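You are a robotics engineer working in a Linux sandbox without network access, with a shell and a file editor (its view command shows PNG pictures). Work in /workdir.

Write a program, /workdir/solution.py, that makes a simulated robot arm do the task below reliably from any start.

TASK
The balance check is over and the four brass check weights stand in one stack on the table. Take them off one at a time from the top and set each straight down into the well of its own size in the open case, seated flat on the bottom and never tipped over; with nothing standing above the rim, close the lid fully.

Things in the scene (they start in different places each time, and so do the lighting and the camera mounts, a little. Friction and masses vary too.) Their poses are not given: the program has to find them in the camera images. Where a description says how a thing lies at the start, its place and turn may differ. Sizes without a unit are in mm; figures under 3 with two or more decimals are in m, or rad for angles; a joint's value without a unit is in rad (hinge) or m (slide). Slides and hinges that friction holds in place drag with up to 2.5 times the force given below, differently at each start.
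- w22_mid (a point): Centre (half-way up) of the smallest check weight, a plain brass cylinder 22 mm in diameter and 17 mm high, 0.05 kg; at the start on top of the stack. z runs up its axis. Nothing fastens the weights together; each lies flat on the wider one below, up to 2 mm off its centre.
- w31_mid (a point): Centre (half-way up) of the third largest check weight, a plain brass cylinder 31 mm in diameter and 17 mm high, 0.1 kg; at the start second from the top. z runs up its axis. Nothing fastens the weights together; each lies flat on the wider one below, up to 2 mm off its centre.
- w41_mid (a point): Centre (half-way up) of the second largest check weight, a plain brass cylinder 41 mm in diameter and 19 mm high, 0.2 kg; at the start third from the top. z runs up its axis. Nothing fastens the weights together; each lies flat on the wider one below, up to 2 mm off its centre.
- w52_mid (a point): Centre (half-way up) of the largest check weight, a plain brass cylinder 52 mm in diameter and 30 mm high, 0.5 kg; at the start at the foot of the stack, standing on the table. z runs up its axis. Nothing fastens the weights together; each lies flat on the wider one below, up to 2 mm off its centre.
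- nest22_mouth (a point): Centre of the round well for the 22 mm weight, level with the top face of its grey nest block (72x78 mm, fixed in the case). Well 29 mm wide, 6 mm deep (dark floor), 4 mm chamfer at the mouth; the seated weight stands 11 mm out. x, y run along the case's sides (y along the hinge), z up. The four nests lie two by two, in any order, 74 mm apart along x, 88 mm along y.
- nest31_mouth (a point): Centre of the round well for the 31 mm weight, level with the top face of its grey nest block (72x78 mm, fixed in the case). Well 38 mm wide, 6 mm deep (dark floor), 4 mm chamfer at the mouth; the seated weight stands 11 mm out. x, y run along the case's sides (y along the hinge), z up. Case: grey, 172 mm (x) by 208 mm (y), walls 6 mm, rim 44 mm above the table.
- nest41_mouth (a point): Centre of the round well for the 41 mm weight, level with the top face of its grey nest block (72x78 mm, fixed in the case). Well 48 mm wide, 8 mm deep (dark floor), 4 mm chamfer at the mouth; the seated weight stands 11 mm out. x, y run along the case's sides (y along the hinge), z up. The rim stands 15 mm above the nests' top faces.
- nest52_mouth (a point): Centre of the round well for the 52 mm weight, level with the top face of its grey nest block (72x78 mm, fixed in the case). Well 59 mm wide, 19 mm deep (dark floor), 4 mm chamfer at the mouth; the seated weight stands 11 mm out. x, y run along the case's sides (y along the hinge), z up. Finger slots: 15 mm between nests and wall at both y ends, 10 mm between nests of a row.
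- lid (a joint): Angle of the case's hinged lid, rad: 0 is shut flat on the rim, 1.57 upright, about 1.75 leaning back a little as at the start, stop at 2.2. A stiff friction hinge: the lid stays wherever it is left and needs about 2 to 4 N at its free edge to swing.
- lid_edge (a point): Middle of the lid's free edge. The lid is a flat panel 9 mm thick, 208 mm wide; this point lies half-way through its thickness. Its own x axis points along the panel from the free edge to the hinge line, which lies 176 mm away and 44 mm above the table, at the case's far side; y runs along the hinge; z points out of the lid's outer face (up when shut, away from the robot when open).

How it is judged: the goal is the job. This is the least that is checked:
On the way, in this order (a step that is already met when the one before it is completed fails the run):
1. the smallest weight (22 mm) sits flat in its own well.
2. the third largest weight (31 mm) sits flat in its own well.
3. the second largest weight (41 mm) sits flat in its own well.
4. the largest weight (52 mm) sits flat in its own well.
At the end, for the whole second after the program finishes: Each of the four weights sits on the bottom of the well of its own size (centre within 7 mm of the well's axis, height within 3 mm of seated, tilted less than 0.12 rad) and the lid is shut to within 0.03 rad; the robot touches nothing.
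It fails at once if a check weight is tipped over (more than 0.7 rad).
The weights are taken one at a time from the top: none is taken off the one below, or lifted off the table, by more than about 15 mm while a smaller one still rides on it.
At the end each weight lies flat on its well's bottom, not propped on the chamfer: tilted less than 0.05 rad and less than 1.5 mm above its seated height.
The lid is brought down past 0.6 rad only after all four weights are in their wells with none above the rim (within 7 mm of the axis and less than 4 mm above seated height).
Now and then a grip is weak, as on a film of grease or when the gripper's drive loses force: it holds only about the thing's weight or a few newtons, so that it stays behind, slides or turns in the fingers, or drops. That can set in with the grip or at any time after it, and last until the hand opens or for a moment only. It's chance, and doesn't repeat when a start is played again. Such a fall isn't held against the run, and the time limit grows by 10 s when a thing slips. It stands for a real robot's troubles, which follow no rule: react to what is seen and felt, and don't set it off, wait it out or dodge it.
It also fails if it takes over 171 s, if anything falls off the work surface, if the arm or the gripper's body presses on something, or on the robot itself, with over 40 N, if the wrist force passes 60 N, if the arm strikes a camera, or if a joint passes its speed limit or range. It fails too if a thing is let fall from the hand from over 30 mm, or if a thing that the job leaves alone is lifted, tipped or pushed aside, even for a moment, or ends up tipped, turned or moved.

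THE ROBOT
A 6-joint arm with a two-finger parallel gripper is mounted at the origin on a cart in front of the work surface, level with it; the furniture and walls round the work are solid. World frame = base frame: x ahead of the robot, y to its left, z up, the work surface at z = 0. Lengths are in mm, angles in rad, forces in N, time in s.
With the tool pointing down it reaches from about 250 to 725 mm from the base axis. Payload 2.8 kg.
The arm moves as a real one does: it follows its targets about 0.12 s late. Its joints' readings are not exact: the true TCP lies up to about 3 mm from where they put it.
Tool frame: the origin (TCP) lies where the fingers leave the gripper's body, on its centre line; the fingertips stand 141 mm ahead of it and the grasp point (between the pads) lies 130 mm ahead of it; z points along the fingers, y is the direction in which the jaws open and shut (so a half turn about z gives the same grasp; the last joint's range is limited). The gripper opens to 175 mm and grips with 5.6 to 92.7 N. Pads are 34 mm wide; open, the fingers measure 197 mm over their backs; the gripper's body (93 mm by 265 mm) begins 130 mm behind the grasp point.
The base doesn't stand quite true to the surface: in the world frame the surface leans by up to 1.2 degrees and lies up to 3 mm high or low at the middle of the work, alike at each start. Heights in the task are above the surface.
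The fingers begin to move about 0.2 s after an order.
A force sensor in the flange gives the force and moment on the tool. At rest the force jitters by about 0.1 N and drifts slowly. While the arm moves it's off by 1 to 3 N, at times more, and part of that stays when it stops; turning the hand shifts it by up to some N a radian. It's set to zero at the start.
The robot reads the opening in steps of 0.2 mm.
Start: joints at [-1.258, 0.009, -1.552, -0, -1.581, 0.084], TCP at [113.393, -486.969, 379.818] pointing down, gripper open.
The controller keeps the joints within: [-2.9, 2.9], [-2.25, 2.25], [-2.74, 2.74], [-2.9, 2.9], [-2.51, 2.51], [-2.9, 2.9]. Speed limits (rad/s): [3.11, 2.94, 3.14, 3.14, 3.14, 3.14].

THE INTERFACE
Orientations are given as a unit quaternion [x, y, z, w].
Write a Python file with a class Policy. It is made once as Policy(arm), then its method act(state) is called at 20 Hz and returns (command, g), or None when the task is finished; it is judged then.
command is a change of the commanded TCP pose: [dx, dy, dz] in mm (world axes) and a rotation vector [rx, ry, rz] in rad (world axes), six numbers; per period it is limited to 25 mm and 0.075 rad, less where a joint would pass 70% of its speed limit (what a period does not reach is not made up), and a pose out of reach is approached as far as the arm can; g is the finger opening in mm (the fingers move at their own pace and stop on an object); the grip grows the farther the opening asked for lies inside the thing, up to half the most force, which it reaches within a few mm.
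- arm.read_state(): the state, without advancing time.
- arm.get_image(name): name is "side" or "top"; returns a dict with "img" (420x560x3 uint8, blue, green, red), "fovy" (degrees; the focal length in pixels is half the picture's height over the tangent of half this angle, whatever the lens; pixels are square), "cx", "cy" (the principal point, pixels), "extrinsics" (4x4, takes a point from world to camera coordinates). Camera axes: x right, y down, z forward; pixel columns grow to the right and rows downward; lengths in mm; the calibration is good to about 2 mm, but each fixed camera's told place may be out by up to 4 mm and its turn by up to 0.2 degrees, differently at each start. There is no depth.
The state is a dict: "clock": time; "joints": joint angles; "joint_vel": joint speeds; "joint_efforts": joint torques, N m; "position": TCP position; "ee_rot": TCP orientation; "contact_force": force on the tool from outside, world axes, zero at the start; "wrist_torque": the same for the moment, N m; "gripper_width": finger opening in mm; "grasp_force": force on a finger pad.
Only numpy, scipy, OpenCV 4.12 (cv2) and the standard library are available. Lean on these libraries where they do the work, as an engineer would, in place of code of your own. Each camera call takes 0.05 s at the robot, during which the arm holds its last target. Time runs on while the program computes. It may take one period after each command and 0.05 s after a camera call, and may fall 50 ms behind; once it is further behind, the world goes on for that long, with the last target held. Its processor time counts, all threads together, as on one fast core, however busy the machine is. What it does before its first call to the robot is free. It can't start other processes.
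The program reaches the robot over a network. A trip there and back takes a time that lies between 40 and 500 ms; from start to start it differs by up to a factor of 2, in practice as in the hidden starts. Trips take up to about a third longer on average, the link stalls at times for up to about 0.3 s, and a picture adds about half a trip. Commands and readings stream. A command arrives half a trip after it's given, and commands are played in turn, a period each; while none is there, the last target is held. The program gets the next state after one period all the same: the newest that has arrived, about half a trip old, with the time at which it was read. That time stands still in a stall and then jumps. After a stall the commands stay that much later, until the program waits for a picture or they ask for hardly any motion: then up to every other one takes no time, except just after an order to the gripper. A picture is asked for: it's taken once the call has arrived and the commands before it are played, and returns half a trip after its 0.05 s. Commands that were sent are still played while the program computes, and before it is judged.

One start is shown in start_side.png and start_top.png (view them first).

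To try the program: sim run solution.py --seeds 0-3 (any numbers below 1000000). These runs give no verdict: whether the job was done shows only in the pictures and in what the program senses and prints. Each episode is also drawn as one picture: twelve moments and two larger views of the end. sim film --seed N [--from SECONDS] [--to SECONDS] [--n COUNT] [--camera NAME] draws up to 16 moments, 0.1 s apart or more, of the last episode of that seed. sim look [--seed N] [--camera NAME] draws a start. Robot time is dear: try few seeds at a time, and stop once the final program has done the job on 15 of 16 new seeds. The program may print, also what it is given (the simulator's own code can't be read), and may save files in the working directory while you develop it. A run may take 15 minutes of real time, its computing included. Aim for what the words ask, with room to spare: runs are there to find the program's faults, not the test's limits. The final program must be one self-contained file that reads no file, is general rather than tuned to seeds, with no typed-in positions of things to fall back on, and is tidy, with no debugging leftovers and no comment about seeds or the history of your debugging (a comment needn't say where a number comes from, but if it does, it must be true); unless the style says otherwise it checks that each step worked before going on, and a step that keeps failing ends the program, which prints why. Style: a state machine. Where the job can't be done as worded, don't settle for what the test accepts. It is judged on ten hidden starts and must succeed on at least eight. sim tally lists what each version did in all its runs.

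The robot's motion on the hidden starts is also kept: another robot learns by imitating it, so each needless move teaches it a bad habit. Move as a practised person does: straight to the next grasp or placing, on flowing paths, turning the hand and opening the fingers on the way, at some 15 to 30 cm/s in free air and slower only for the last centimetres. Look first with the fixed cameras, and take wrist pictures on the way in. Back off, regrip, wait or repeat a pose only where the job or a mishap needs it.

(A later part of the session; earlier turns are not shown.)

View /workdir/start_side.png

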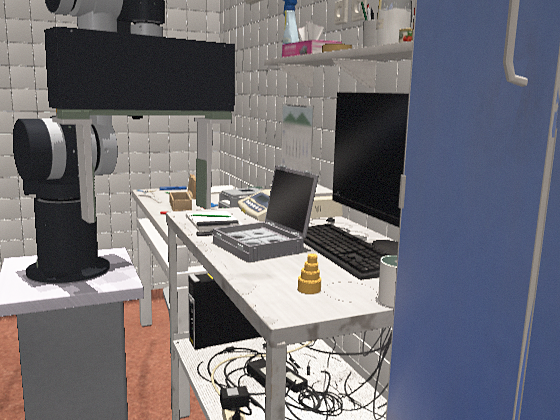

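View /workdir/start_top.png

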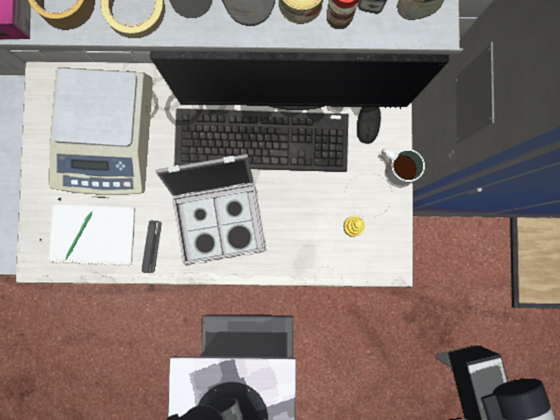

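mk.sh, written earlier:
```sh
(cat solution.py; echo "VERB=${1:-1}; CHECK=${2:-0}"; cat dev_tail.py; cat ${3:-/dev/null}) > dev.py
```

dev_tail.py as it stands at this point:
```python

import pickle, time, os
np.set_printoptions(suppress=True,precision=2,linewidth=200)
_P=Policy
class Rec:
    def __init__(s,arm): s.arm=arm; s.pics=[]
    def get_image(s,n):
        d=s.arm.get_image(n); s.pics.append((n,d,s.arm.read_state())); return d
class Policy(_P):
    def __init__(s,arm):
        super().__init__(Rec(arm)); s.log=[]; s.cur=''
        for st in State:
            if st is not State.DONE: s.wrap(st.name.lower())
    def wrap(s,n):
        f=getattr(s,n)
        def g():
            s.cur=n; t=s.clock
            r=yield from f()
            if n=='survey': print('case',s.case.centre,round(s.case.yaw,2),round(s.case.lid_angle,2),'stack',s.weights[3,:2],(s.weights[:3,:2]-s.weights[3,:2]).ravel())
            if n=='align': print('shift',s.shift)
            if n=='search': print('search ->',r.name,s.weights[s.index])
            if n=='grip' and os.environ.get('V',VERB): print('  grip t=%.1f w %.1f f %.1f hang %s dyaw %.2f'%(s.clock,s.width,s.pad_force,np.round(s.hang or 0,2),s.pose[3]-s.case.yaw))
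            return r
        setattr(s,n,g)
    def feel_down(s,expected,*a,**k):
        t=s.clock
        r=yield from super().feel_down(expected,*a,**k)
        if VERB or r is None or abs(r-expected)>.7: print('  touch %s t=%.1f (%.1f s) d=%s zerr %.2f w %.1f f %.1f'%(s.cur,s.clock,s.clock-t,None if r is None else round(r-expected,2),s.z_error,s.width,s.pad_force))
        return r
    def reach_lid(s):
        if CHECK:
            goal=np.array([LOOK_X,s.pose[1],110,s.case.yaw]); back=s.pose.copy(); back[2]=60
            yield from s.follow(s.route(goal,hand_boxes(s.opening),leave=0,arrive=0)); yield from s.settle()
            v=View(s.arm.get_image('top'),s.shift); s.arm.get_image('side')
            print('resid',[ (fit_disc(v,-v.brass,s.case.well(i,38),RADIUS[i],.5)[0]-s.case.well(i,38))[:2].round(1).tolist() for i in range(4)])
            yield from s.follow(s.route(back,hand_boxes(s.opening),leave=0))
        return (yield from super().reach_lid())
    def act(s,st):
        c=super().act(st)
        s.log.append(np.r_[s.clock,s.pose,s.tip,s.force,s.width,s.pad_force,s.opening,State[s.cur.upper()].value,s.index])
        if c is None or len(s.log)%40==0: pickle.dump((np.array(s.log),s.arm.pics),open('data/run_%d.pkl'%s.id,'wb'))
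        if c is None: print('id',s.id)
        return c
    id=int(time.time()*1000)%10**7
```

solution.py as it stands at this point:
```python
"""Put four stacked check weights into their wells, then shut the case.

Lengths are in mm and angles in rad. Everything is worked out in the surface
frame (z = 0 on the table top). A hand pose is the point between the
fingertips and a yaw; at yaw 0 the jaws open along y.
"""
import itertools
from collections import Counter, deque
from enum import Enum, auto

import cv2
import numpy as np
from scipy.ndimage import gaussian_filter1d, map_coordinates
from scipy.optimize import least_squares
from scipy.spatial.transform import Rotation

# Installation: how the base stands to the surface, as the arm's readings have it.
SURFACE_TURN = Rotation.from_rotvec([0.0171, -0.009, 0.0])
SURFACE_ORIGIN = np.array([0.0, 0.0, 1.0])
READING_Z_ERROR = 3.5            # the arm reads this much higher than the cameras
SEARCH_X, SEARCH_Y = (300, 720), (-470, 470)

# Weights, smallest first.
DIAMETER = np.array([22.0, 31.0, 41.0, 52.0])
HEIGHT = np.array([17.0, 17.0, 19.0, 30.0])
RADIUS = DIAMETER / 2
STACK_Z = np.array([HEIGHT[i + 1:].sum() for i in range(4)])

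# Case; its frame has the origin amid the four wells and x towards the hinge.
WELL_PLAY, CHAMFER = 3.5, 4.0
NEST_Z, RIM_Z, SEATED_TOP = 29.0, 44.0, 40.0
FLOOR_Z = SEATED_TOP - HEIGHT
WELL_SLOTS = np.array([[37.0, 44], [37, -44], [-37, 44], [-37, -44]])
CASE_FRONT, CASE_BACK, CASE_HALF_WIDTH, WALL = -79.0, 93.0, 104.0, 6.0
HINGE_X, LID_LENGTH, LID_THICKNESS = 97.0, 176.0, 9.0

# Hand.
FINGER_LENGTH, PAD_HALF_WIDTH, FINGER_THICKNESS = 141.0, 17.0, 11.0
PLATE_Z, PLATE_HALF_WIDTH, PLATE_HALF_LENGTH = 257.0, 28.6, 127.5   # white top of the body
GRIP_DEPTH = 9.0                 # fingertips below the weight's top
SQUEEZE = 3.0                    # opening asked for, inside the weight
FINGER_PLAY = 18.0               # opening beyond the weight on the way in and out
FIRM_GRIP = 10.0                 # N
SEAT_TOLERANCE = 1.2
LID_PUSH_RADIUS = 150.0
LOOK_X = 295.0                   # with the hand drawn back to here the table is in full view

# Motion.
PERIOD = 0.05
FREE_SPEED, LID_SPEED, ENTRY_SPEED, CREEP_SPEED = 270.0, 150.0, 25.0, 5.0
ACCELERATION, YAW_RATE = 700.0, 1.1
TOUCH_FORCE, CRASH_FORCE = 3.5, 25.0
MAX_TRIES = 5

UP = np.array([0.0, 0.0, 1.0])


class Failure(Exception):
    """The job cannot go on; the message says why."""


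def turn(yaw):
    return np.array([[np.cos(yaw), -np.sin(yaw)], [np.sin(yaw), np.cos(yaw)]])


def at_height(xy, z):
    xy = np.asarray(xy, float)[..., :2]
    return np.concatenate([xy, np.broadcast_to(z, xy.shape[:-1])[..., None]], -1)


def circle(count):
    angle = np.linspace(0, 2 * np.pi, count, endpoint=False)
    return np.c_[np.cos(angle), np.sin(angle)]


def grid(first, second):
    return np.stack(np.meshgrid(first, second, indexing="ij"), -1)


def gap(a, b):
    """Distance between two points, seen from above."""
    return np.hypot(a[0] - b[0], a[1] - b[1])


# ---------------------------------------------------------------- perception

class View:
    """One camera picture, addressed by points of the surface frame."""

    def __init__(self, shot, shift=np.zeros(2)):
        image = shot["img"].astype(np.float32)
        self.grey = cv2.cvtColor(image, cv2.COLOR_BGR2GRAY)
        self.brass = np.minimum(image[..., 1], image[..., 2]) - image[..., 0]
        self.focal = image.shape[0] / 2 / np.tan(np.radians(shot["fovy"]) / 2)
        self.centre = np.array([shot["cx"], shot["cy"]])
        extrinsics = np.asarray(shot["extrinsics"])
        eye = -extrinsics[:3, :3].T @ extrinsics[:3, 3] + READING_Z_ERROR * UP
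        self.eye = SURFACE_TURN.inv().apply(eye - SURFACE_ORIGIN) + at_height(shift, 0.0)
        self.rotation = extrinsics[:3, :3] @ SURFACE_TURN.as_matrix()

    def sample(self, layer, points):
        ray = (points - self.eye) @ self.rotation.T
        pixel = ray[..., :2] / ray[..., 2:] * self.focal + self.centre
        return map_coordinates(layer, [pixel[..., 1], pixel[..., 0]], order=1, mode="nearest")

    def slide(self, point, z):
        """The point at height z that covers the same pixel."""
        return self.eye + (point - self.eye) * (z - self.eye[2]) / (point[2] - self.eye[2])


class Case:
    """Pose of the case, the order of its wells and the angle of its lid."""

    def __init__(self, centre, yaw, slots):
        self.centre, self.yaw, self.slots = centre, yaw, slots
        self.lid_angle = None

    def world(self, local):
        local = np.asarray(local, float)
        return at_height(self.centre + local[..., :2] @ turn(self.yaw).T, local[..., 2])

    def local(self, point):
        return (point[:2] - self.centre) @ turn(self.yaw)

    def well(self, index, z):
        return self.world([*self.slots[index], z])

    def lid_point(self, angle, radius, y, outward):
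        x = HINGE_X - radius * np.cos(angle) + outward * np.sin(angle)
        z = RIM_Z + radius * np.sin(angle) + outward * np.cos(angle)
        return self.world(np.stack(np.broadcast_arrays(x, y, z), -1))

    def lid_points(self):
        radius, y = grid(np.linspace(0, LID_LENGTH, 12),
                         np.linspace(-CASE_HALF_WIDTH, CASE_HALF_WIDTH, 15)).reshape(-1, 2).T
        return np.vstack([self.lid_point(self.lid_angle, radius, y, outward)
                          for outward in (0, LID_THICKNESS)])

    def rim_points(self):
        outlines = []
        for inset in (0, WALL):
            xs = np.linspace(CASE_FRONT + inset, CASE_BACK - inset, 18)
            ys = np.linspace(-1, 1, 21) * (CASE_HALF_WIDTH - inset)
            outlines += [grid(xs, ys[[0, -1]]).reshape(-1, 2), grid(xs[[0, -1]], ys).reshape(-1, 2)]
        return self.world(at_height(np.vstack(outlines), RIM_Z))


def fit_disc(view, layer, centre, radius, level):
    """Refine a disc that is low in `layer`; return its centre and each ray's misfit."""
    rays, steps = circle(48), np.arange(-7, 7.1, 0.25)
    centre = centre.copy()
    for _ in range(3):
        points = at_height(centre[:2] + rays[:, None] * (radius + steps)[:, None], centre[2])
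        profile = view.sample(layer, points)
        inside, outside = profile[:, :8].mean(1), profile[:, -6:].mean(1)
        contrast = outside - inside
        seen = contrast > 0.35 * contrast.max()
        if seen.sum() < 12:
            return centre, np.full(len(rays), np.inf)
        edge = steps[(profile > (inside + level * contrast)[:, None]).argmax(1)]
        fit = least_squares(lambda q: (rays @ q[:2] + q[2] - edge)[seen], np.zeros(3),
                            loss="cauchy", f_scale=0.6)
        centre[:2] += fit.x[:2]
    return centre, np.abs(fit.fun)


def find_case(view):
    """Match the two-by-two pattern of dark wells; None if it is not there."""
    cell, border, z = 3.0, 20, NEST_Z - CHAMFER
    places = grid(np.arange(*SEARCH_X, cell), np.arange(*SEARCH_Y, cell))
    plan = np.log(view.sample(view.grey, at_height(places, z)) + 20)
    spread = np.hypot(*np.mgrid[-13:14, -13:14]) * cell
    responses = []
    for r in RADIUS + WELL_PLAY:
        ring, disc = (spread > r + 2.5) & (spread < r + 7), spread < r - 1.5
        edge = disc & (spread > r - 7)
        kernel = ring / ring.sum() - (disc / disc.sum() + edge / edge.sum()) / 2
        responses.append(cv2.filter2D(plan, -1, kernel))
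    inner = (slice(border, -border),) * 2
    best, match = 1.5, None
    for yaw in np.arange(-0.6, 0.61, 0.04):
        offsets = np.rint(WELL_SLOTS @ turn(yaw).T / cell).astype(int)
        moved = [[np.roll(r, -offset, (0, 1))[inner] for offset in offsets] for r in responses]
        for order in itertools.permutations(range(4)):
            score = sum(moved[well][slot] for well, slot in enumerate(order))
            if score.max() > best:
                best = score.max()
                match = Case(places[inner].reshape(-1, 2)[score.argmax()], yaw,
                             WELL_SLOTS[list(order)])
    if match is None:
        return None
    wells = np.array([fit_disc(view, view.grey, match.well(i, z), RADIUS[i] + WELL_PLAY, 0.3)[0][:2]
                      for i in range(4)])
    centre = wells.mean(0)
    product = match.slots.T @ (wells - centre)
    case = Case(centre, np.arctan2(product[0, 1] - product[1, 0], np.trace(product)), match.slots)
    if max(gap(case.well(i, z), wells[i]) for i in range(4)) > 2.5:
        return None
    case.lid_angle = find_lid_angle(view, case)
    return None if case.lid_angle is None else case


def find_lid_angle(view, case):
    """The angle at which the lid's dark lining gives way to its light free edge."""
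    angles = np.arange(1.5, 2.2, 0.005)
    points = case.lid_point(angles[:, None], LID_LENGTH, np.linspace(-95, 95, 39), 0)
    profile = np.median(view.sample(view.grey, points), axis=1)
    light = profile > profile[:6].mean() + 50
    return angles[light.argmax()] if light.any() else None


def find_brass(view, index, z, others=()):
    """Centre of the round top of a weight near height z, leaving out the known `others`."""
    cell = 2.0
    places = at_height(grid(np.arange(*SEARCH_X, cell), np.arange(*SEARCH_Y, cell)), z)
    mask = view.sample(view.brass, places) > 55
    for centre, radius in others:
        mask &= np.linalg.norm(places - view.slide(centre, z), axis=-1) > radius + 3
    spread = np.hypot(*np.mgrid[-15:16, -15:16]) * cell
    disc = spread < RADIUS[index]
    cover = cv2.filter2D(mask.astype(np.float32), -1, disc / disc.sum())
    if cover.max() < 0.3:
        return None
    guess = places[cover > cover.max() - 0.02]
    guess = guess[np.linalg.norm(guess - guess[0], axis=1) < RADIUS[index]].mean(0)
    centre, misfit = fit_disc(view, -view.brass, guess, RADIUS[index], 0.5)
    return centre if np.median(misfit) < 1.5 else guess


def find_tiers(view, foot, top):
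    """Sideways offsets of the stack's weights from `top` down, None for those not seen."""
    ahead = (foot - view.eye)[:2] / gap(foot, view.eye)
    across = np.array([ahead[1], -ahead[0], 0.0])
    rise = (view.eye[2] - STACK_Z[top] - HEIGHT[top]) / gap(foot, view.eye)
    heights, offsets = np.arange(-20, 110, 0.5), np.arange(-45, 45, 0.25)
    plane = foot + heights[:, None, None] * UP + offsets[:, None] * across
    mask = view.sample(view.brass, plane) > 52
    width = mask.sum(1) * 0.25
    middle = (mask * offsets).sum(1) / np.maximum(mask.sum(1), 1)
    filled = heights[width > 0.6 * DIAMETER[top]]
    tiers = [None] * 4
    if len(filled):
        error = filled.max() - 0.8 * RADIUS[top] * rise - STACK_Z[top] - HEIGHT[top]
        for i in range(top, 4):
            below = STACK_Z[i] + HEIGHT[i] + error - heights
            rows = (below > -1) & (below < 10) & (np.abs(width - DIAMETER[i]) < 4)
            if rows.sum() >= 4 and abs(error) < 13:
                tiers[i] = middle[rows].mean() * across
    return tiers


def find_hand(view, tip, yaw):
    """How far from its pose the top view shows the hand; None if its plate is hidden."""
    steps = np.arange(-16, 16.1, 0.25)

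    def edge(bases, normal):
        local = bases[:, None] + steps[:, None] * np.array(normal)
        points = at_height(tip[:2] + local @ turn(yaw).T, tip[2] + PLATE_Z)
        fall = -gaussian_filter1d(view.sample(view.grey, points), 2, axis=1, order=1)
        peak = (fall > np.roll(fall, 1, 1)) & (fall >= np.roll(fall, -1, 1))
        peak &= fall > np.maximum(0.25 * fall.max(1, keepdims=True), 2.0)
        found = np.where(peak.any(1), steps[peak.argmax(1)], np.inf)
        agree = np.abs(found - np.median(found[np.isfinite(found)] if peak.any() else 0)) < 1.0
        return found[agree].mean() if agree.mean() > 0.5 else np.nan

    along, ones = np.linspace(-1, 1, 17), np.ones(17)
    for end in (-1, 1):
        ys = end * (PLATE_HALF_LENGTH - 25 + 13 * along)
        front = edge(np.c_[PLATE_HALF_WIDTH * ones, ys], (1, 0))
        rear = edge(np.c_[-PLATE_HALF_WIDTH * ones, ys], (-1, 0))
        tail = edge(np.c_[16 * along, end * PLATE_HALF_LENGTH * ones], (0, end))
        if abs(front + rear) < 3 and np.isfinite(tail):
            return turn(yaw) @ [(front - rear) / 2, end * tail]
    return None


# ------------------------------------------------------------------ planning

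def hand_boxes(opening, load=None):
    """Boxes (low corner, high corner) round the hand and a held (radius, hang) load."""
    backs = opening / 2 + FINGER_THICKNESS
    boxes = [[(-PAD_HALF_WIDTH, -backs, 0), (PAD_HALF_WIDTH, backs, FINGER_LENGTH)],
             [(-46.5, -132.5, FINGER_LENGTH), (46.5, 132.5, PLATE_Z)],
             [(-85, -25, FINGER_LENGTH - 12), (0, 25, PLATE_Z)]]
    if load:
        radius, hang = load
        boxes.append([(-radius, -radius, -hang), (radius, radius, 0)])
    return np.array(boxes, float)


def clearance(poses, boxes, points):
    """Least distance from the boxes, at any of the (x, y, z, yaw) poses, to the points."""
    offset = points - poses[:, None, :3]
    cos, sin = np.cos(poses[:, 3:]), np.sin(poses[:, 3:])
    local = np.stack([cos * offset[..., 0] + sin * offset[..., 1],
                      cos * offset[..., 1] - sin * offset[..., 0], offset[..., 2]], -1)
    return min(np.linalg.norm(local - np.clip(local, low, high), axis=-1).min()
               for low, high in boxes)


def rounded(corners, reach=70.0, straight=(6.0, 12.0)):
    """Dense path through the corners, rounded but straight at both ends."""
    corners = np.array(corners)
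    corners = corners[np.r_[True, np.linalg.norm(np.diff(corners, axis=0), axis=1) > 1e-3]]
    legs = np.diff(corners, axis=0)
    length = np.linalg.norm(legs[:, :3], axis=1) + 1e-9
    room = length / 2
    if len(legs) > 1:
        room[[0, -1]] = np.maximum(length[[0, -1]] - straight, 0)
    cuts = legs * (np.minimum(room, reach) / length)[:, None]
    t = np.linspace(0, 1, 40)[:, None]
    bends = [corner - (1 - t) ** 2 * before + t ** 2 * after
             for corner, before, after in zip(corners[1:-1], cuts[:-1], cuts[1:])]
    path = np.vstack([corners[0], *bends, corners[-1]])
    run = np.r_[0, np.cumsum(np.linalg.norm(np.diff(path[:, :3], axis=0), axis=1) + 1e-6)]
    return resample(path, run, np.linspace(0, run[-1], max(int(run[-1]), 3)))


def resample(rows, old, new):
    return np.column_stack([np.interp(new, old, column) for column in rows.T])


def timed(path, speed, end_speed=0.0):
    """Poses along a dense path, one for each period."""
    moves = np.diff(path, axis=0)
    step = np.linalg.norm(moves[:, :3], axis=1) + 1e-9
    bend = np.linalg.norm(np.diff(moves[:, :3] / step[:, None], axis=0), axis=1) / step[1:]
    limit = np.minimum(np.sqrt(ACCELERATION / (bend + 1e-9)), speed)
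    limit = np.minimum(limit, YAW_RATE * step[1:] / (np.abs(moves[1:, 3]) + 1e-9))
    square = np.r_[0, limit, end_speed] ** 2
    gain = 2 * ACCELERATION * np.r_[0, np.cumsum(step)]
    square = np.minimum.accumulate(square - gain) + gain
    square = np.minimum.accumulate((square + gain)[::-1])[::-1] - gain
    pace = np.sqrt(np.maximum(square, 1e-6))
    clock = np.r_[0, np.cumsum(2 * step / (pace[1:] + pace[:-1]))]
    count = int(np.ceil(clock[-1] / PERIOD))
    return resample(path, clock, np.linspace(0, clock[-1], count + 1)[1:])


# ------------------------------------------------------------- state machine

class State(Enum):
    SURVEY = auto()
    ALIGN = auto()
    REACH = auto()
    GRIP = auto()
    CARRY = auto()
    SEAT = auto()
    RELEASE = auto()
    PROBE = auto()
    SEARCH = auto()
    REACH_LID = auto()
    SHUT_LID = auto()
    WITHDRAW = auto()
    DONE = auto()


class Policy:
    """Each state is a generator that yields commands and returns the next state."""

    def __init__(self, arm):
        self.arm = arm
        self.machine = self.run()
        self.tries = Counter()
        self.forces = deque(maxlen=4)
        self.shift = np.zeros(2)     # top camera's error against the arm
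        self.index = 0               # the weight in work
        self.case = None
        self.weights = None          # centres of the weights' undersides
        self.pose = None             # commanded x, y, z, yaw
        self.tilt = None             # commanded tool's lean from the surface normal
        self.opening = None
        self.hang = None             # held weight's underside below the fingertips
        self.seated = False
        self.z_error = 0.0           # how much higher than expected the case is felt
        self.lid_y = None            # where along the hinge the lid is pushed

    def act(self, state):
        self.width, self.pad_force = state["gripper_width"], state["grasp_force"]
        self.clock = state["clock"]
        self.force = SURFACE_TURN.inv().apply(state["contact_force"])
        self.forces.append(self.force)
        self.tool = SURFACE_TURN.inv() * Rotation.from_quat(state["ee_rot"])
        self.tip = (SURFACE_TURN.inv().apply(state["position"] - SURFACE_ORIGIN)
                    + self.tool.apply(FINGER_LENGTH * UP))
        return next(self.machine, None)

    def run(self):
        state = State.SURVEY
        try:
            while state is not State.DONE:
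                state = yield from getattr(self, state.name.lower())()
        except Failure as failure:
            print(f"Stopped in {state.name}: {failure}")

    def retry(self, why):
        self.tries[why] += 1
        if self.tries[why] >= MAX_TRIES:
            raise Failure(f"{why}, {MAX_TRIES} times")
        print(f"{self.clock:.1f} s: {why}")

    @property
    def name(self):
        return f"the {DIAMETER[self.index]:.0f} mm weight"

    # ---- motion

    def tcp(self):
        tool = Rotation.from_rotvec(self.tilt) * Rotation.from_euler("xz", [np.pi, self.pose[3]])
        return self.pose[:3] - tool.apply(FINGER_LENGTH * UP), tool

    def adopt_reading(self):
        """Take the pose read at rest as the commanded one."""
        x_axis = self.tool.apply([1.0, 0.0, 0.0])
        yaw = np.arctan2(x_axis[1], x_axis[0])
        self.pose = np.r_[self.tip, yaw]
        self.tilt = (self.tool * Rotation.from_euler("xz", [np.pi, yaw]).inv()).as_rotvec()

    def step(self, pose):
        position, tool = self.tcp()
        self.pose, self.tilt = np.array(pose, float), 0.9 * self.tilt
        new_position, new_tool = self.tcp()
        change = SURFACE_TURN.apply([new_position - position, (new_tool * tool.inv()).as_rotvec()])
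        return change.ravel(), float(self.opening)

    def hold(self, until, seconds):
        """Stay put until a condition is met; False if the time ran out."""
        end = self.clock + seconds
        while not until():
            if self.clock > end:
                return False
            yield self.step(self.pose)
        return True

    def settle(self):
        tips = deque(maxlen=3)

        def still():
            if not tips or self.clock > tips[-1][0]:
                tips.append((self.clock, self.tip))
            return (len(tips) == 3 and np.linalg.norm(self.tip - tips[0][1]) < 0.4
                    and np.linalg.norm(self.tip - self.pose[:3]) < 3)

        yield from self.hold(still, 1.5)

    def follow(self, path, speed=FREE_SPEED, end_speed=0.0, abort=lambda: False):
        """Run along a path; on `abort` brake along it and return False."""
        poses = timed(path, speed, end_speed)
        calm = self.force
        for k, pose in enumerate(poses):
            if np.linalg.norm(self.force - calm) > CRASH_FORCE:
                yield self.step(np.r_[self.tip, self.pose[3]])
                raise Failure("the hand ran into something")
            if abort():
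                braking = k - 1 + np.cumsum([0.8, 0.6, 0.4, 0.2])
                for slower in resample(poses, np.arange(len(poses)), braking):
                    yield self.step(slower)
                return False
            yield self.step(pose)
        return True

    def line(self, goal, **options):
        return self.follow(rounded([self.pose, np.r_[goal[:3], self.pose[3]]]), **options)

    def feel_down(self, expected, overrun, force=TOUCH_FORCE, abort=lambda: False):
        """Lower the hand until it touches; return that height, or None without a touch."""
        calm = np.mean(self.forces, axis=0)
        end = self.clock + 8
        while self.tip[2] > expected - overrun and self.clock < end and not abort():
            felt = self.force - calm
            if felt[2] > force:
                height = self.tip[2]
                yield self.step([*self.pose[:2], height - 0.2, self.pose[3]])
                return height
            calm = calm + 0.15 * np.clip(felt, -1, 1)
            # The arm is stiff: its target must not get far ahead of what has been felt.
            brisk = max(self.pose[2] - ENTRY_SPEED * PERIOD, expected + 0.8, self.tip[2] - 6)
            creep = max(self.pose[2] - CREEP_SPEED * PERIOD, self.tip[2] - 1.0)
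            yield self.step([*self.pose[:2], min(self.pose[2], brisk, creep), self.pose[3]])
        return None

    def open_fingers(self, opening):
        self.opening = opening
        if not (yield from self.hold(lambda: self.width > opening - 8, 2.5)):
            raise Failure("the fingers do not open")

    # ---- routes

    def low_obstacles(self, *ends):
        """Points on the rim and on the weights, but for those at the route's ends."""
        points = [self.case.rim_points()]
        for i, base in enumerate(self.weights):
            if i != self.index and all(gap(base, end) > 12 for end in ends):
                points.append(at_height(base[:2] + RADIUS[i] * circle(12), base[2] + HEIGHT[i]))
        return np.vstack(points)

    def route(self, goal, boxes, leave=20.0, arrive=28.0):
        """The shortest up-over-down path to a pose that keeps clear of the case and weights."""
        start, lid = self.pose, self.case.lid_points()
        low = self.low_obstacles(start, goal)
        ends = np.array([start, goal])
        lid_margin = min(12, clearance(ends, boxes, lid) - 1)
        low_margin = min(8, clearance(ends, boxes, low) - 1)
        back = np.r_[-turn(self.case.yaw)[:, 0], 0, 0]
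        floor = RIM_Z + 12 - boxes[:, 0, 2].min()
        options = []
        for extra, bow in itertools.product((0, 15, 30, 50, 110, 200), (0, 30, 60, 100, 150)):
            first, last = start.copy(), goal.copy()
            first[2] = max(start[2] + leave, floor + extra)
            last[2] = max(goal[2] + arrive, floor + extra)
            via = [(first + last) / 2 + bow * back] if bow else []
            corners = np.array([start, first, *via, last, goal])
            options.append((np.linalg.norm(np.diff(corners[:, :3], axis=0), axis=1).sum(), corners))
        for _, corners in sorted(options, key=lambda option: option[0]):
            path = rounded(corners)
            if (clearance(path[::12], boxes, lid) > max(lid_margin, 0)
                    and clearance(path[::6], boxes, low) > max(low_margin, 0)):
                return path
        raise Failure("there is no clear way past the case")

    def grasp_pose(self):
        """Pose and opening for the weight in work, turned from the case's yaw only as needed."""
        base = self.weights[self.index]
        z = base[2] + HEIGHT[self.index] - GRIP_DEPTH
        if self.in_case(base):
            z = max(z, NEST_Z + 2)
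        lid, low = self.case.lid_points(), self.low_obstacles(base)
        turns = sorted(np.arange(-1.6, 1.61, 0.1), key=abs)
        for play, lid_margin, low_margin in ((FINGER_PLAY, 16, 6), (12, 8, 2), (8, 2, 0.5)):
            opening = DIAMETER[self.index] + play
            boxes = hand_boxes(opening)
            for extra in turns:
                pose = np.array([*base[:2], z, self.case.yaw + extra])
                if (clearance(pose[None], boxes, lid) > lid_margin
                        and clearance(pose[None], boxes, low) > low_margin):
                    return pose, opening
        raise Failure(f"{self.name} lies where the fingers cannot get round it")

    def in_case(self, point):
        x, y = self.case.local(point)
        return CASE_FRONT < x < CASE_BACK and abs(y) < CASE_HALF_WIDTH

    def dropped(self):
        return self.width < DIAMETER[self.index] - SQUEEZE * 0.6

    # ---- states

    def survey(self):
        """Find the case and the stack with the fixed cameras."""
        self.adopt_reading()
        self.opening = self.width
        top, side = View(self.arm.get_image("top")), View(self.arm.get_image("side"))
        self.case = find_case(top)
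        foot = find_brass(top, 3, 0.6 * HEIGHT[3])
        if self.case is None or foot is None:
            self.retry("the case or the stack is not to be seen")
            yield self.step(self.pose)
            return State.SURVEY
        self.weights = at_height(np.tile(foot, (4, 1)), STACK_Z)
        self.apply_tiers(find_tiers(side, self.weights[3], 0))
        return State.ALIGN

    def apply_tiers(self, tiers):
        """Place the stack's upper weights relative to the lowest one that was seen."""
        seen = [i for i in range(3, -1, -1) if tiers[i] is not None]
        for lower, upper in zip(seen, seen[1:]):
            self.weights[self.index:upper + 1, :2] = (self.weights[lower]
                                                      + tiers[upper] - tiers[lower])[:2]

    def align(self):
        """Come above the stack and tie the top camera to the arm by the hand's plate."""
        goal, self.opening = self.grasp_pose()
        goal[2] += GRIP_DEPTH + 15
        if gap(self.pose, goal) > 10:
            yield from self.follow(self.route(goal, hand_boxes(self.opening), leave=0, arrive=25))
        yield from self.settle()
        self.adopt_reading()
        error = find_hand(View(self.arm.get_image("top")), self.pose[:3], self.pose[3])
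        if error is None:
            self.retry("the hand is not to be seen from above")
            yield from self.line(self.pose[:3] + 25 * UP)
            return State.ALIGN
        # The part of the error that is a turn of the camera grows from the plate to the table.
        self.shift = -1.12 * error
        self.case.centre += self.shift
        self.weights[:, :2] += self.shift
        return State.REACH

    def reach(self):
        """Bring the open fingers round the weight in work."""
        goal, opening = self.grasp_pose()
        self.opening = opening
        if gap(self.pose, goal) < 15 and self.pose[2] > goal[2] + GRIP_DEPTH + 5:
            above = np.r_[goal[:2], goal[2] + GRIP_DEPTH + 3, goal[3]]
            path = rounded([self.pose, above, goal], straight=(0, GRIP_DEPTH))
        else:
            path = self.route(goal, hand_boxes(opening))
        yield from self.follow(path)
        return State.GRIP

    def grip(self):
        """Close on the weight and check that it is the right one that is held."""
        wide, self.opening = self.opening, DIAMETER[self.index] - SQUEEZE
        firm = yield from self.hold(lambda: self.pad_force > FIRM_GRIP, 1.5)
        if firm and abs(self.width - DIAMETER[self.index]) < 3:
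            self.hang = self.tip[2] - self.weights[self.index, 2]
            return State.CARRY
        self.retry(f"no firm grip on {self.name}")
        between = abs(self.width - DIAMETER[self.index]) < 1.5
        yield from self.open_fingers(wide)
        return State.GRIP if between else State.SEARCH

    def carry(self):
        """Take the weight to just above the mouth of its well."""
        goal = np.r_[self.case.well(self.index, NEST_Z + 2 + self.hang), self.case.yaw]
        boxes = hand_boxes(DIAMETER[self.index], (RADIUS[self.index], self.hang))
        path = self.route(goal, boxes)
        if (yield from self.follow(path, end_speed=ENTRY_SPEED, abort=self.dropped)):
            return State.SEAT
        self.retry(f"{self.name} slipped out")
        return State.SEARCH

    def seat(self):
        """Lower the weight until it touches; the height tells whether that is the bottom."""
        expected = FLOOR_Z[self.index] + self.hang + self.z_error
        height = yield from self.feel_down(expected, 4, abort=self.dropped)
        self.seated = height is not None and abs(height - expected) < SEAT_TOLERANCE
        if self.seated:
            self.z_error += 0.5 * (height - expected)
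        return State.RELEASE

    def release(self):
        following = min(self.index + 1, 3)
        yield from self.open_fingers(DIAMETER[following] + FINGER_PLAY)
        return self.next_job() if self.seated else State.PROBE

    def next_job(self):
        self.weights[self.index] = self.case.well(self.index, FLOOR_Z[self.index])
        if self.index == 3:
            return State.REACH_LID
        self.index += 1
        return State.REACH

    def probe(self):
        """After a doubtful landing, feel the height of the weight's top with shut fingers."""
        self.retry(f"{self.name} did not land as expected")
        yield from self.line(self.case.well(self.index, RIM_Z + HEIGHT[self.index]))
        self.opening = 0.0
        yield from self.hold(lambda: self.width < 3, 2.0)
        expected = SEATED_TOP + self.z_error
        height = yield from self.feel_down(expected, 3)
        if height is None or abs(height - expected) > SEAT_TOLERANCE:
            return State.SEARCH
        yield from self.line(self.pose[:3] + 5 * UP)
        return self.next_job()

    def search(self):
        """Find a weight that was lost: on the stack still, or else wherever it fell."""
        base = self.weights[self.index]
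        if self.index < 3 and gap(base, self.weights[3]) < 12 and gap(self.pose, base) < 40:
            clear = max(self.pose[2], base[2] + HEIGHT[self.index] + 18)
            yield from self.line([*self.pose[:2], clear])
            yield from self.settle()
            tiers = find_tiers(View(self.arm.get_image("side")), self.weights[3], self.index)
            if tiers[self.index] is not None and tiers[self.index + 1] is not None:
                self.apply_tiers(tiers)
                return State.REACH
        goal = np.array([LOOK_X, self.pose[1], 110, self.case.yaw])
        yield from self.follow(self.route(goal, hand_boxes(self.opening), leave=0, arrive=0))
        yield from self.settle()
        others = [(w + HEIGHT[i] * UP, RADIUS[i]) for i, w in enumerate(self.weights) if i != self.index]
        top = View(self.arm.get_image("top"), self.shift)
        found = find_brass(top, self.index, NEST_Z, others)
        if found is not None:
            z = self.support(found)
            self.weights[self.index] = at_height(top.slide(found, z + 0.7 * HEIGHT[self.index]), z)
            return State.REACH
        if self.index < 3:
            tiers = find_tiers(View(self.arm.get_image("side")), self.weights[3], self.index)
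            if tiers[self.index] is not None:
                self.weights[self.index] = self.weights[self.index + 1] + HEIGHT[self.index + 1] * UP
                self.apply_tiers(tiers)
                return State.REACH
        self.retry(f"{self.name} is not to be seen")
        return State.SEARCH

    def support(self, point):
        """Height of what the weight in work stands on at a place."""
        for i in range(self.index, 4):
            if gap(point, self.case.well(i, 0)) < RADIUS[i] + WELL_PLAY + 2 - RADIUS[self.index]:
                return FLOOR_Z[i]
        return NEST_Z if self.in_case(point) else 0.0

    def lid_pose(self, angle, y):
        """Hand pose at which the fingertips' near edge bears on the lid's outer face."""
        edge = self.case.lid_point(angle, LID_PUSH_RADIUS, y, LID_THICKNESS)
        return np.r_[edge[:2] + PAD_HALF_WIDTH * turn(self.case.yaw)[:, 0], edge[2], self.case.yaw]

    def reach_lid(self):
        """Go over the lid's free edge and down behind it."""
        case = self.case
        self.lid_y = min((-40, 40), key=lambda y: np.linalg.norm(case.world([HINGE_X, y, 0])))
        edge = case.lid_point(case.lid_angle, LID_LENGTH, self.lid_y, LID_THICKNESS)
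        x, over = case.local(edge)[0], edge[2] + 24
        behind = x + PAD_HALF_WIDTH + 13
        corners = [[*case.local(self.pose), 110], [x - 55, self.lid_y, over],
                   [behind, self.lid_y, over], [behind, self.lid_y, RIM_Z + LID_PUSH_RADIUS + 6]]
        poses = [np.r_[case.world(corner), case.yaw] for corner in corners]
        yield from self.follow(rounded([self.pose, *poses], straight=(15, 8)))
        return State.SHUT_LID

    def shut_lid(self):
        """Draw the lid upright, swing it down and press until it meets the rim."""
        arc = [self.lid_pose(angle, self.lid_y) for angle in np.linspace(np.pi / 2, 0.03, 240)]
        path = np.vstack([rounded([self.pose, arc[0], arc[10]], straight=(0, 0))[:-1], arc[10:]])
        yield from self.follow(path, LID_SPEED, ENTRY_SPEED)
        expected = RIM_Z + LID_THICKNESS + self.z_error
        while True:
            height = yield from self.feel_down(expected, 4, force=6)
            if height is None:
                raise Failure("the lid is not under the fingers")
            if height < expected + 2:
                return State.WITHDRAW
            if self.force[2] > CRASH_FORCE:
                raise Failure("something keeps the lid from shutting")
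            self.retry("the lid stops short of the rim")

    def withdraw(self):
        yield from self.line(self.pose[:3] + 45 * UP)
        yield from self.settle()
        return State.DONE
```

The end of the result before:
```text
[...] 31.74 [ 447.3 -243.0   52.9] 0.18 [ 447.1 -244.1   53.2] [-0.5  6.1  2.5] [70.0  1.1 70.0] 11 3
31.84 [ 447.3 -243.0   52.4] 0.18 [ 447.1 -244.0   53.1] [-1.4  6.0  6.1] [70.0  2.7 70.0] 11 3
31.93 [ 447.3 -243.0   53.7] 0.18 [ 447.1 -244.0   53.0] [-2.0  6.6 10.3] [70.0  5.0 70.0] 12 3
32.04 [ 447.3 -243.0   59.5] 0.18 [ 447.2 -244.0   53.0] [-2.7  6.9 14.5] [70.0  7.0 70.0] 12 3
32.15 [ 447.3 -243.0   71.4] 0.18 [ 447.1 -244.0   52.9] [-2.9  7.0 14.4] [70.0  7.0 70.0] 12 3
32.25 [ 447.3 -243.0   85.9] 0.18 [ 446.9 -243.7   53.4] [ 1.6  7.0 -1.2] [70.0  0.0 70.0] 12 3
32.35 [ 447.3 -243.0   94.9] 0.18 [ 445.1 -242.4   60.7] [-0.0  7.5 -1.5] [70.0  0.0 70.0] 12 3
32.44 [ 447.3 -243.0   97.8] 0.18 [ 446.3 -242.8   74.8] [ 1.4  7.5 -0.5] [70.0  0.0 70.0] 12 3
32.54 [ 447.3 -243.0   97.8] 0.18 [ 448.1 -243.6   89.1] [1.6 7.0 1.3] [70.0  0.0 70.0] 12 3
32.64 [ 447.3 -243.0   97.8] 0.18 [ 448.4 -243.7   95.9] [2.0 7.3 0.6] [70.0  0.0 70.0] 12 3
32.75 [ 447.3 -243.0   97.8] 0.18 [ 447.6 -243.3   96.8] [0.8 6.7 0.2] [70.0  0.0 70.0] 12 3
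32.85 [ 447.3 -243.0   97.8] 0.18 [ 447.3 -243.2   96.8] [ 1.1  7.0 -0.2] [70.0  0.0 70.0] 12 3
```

```bash
cd /workdir; python3 - <<'E'
s=open('solution.py').read()
def R(a,b):
    global s
    assert s.count(a)==1,a
    s=s.replace(a,b)
R("GRIP_DEPTH = 9.0","GRIP_DEPTH = 8.5")
R("SQUEEZE = 3.0 ","SQUEEZE = 5.0 ")
R("ACCELERATION, YAW_RATE = 700.0, 1.1","ACCELERATION, YAW_RATE = 600.0, 1.1\nEASING = 4.0                     # speed allowed per mm still to go, 1/s")
R("""    square = np.r_[0, limit, end_speed] ** 2
""","""    limit = np.minimum(limit, ENTRY_SPEED + EASING * (step.sum() - np.cumsum(step)[:-1]))
    square = np.r_[0, limit, end_speed] ** 2
""")
R("height - 0.2, self","height + 0.2, self")
R("straight=(6.0, 12.0)","straight=(10.0, 10.0)")
R("leave=20.0, arrive=28.0","leave=24.0, arrive=30.0")
R("270.0, 150.0, 25.0, 5.0","270.0, 170.0, 20.0, 5.0")
R("self.tip[2] - 6)","self.tip[2] - 4)")
open('solution.py','w').write(s)
s=open('dev_tail.py').read()
R("    id=int(time.time()*1000)%10**7\n","")
R("s.log=[];","s.log=[]; s.id=int.from_bytes(os.urandom(3));")
R("        if c is None: print('id',s.id)","""        if c is None:
            L=np.array(s.log); e=[]
            for i in range(4):
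                m=L[(L[:,14]==State.SEAT.value)&(L[:,15]==i)]
                if len(m): e.append(np.hypot(*(m[2:,5:7]-s.case.well(i,0)[:2]).T).max(initial=0))
            m=L[L[:,14]==State.CARRY.value]
            print('id',s.id,'track',np.array(e),'minpad',m[:,12].min(initial=99).round(1))""")
open('dev_tail.py','w').write(s)
E
sh mk.sh 0 1; sim run dev.py --seeds 2-9
```

```text
seed 2: ran (37.62 s, 0.09 s of it while the program computed)
  peaks (forces smoothed over 0.04 s; joint_speed as a share of its limit): {'wrist_N': 13.72, 'joint_speed': 0.31}
  printed:
    case [477.53 -54.96] -0.17 1.77 stack [ 520.45 -270.93] [-0.24  0.12 -0.81  0.4  -0.25  0.13]
    shift [-5.16 -1.5 ]
    resid [[-0.8, 1.6], [-1.4, 1.5], [-1.2, 1.5], [-0.6, 1.7]]
    id 8025370 track [0.61 0.52 0.73 1.21] minpad 29.6
seed 3: ran (41.15 s, 0.12 s of it while the program computed)
  peaks (forces smoothed over 0.04 s; joint_speed as a share of its limit): {'wrist_N': 15.34, 'joint_speed': 0.27}
  printed:
    case [ 477.78 -248.86] 0.03 1.75 stack [492.78 -76.65] [ 0.15 -0.06  0.    0.    0.    0.  ]
    shift [-2.04  1.72]
    15.4 s: the 41 mm weight slipped out
    search -> REACH [490.74 -74.92  30.  ]
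    resid [[0.1, -0.2], [1.0, -0.6], [0.2, -0.2], [0.4, -0.5]]
    id 13675163 track [0.64 0.58 0.75 0.57] minpad 0.0
seed 4: ran (40.75 s, 0.1 s of it while the program computed)
  peaks (forces smoothed over 0.04 s; joint_speed as a share of its limit): {'wrist_N': 14.79, 'joint_speed': 0.29}
  printed:
    case [500.97  69.55] -0.17 1.72 stack [ 541.72 -230.36] [ 4.99 -2.58  3.62 -1.88  1.63 -0.84]
    shift [ 2.66 -2.72]
    resid [[-0.3, -0.3], [-0.8, -0.4], [0.2, -0.4], [0.2, -0.6]]
    id 12721999 track [0.97 0.43 0.47 0.39] minpad 46.3
seed 5: ran (35.13 s, 0.11 s of it while the program computed)
  peaks (forces smoothed over 0.04 s; joint_speed as a share of its limit): {'wrist_N': 12.04, 'joint_speed': 0.23}
  printed:
    case [ 465.71 -207.26] -0.09 1.67 stack [518.01 -22.36] [-3.67  1.44 -3.05  1.2  -1.47  0.58]
    shift [-1.3  -2.08]
    resid [[-1.2, -0.6], [-1.1, -0.7], [-0.8, -0.4], [-0.2, -0.3]]
    id 586298 track [0.51 0.57 0.87 0.82] minpad 32.2
seed 6: ran (36.04 s, 0.09 s of it while the program computed)
  peaks (forces smoothed over 0.04 s; joint_speed as a share of its limit): {'wrist_N': 14.83, 'joint_speed': 0.3}
  printed:
    case [480.13  22.36] -0.05 1.79 stack [ 460.45 -144.12] [-5.14  2.09 -4.08  1.66 -1.83  0.74]
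    shift [-2.84  0.53]
    resid [[-0.5, 0.6], [-1.0, 0.3], [-1.5, 0.5], [-1.0, 0.7]]
    id 10648800 track [0.52 0.7  0.95 0.98] minpad 31.9
seed 7: ran (36.78 s, 0.12 s of it while the program computed)
  peaks (forces smoothed over 0.04 s; joint_speed as a share of its limit): {'wrist_N': 14.16, 'joint_speed': 0.24}
  printed:
    case [ 466.09 -171.68] -0.11 1.66 stack [524.02  47.91] [-0.03  0.01  0.72 -0.28  0.65 -0.26]
    shift [-1.94 -2.59]
    resid [[0.2, -1.3], [0.0, -0.7], [0.7, -0.6], [0.6, -0.8]]
    id 7936014 track [0.57 1.41 0.52 0.88] minpad 29.2
seed 8: ran (41.51 s, 0.1 s of it while the program computed)
  peaks (forces smoothed over 0.04 s; joint_speed as a share of its limit): {'wrist_N': 19.12, 'joint_speed': 0.3}
  printed:
    case [499.37  64.05] 0.11 1.65 stack [ 505.73 -275.55] [ 0.24 -0.12  0.59 -0.28 -0.88  0.42]
    shift [-1.79  0.94]
    resid [[-1.2, 2.1], [-1.3, 2.0], [-1.3, 1.9], [-1.2, 1.8]]
    id 16423163 track [0.39 0.98 4.05 0.55] minpad 33.2
seed 9: ran (39.22 s, 0.09 s of it while the program computed)
  peaks (forces smoothed over 0.04 s; joint_speed as a share of its limit): {'wrist_N': 16.85, 'joint_speed': 0.4}
  printed:
    case [ 469.68 -262.59] 0.11 1.68 stack [547.29 -39.65] [ 1.39 -0.59  0.    0.    0.    0.  ]
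    shift [-8.01 -3.4 ]
    resid [[-0.2, -0.5], [1.8, -0.3], [-0.4, -0.5], [-0.5, -0.6]]
    id 12331846 track [1.45 1.27 0.4  1.01] minpad 46.3
seed 2 drawn, picture: /workdir/pics/film_29_2.png
seed 3 drawn, picture: /workdir/pics/film_29_3.png
seed 4 drawn, picture: /workdir/pics/film_29_4.png
seed 5 drawn, picture: /workdir/pics/film_29_5.png
seed 6 drawn, picture: /workdir/pics/film_29_6.png
seed 7 drawn, picture: /workdir/pics/film_29_7.png
seed 8 drawn, picture: /workdir/pics/film_29_8.png
seed 9 drawn, picture: /workdir/pics/film_29_9.png
8 run
```

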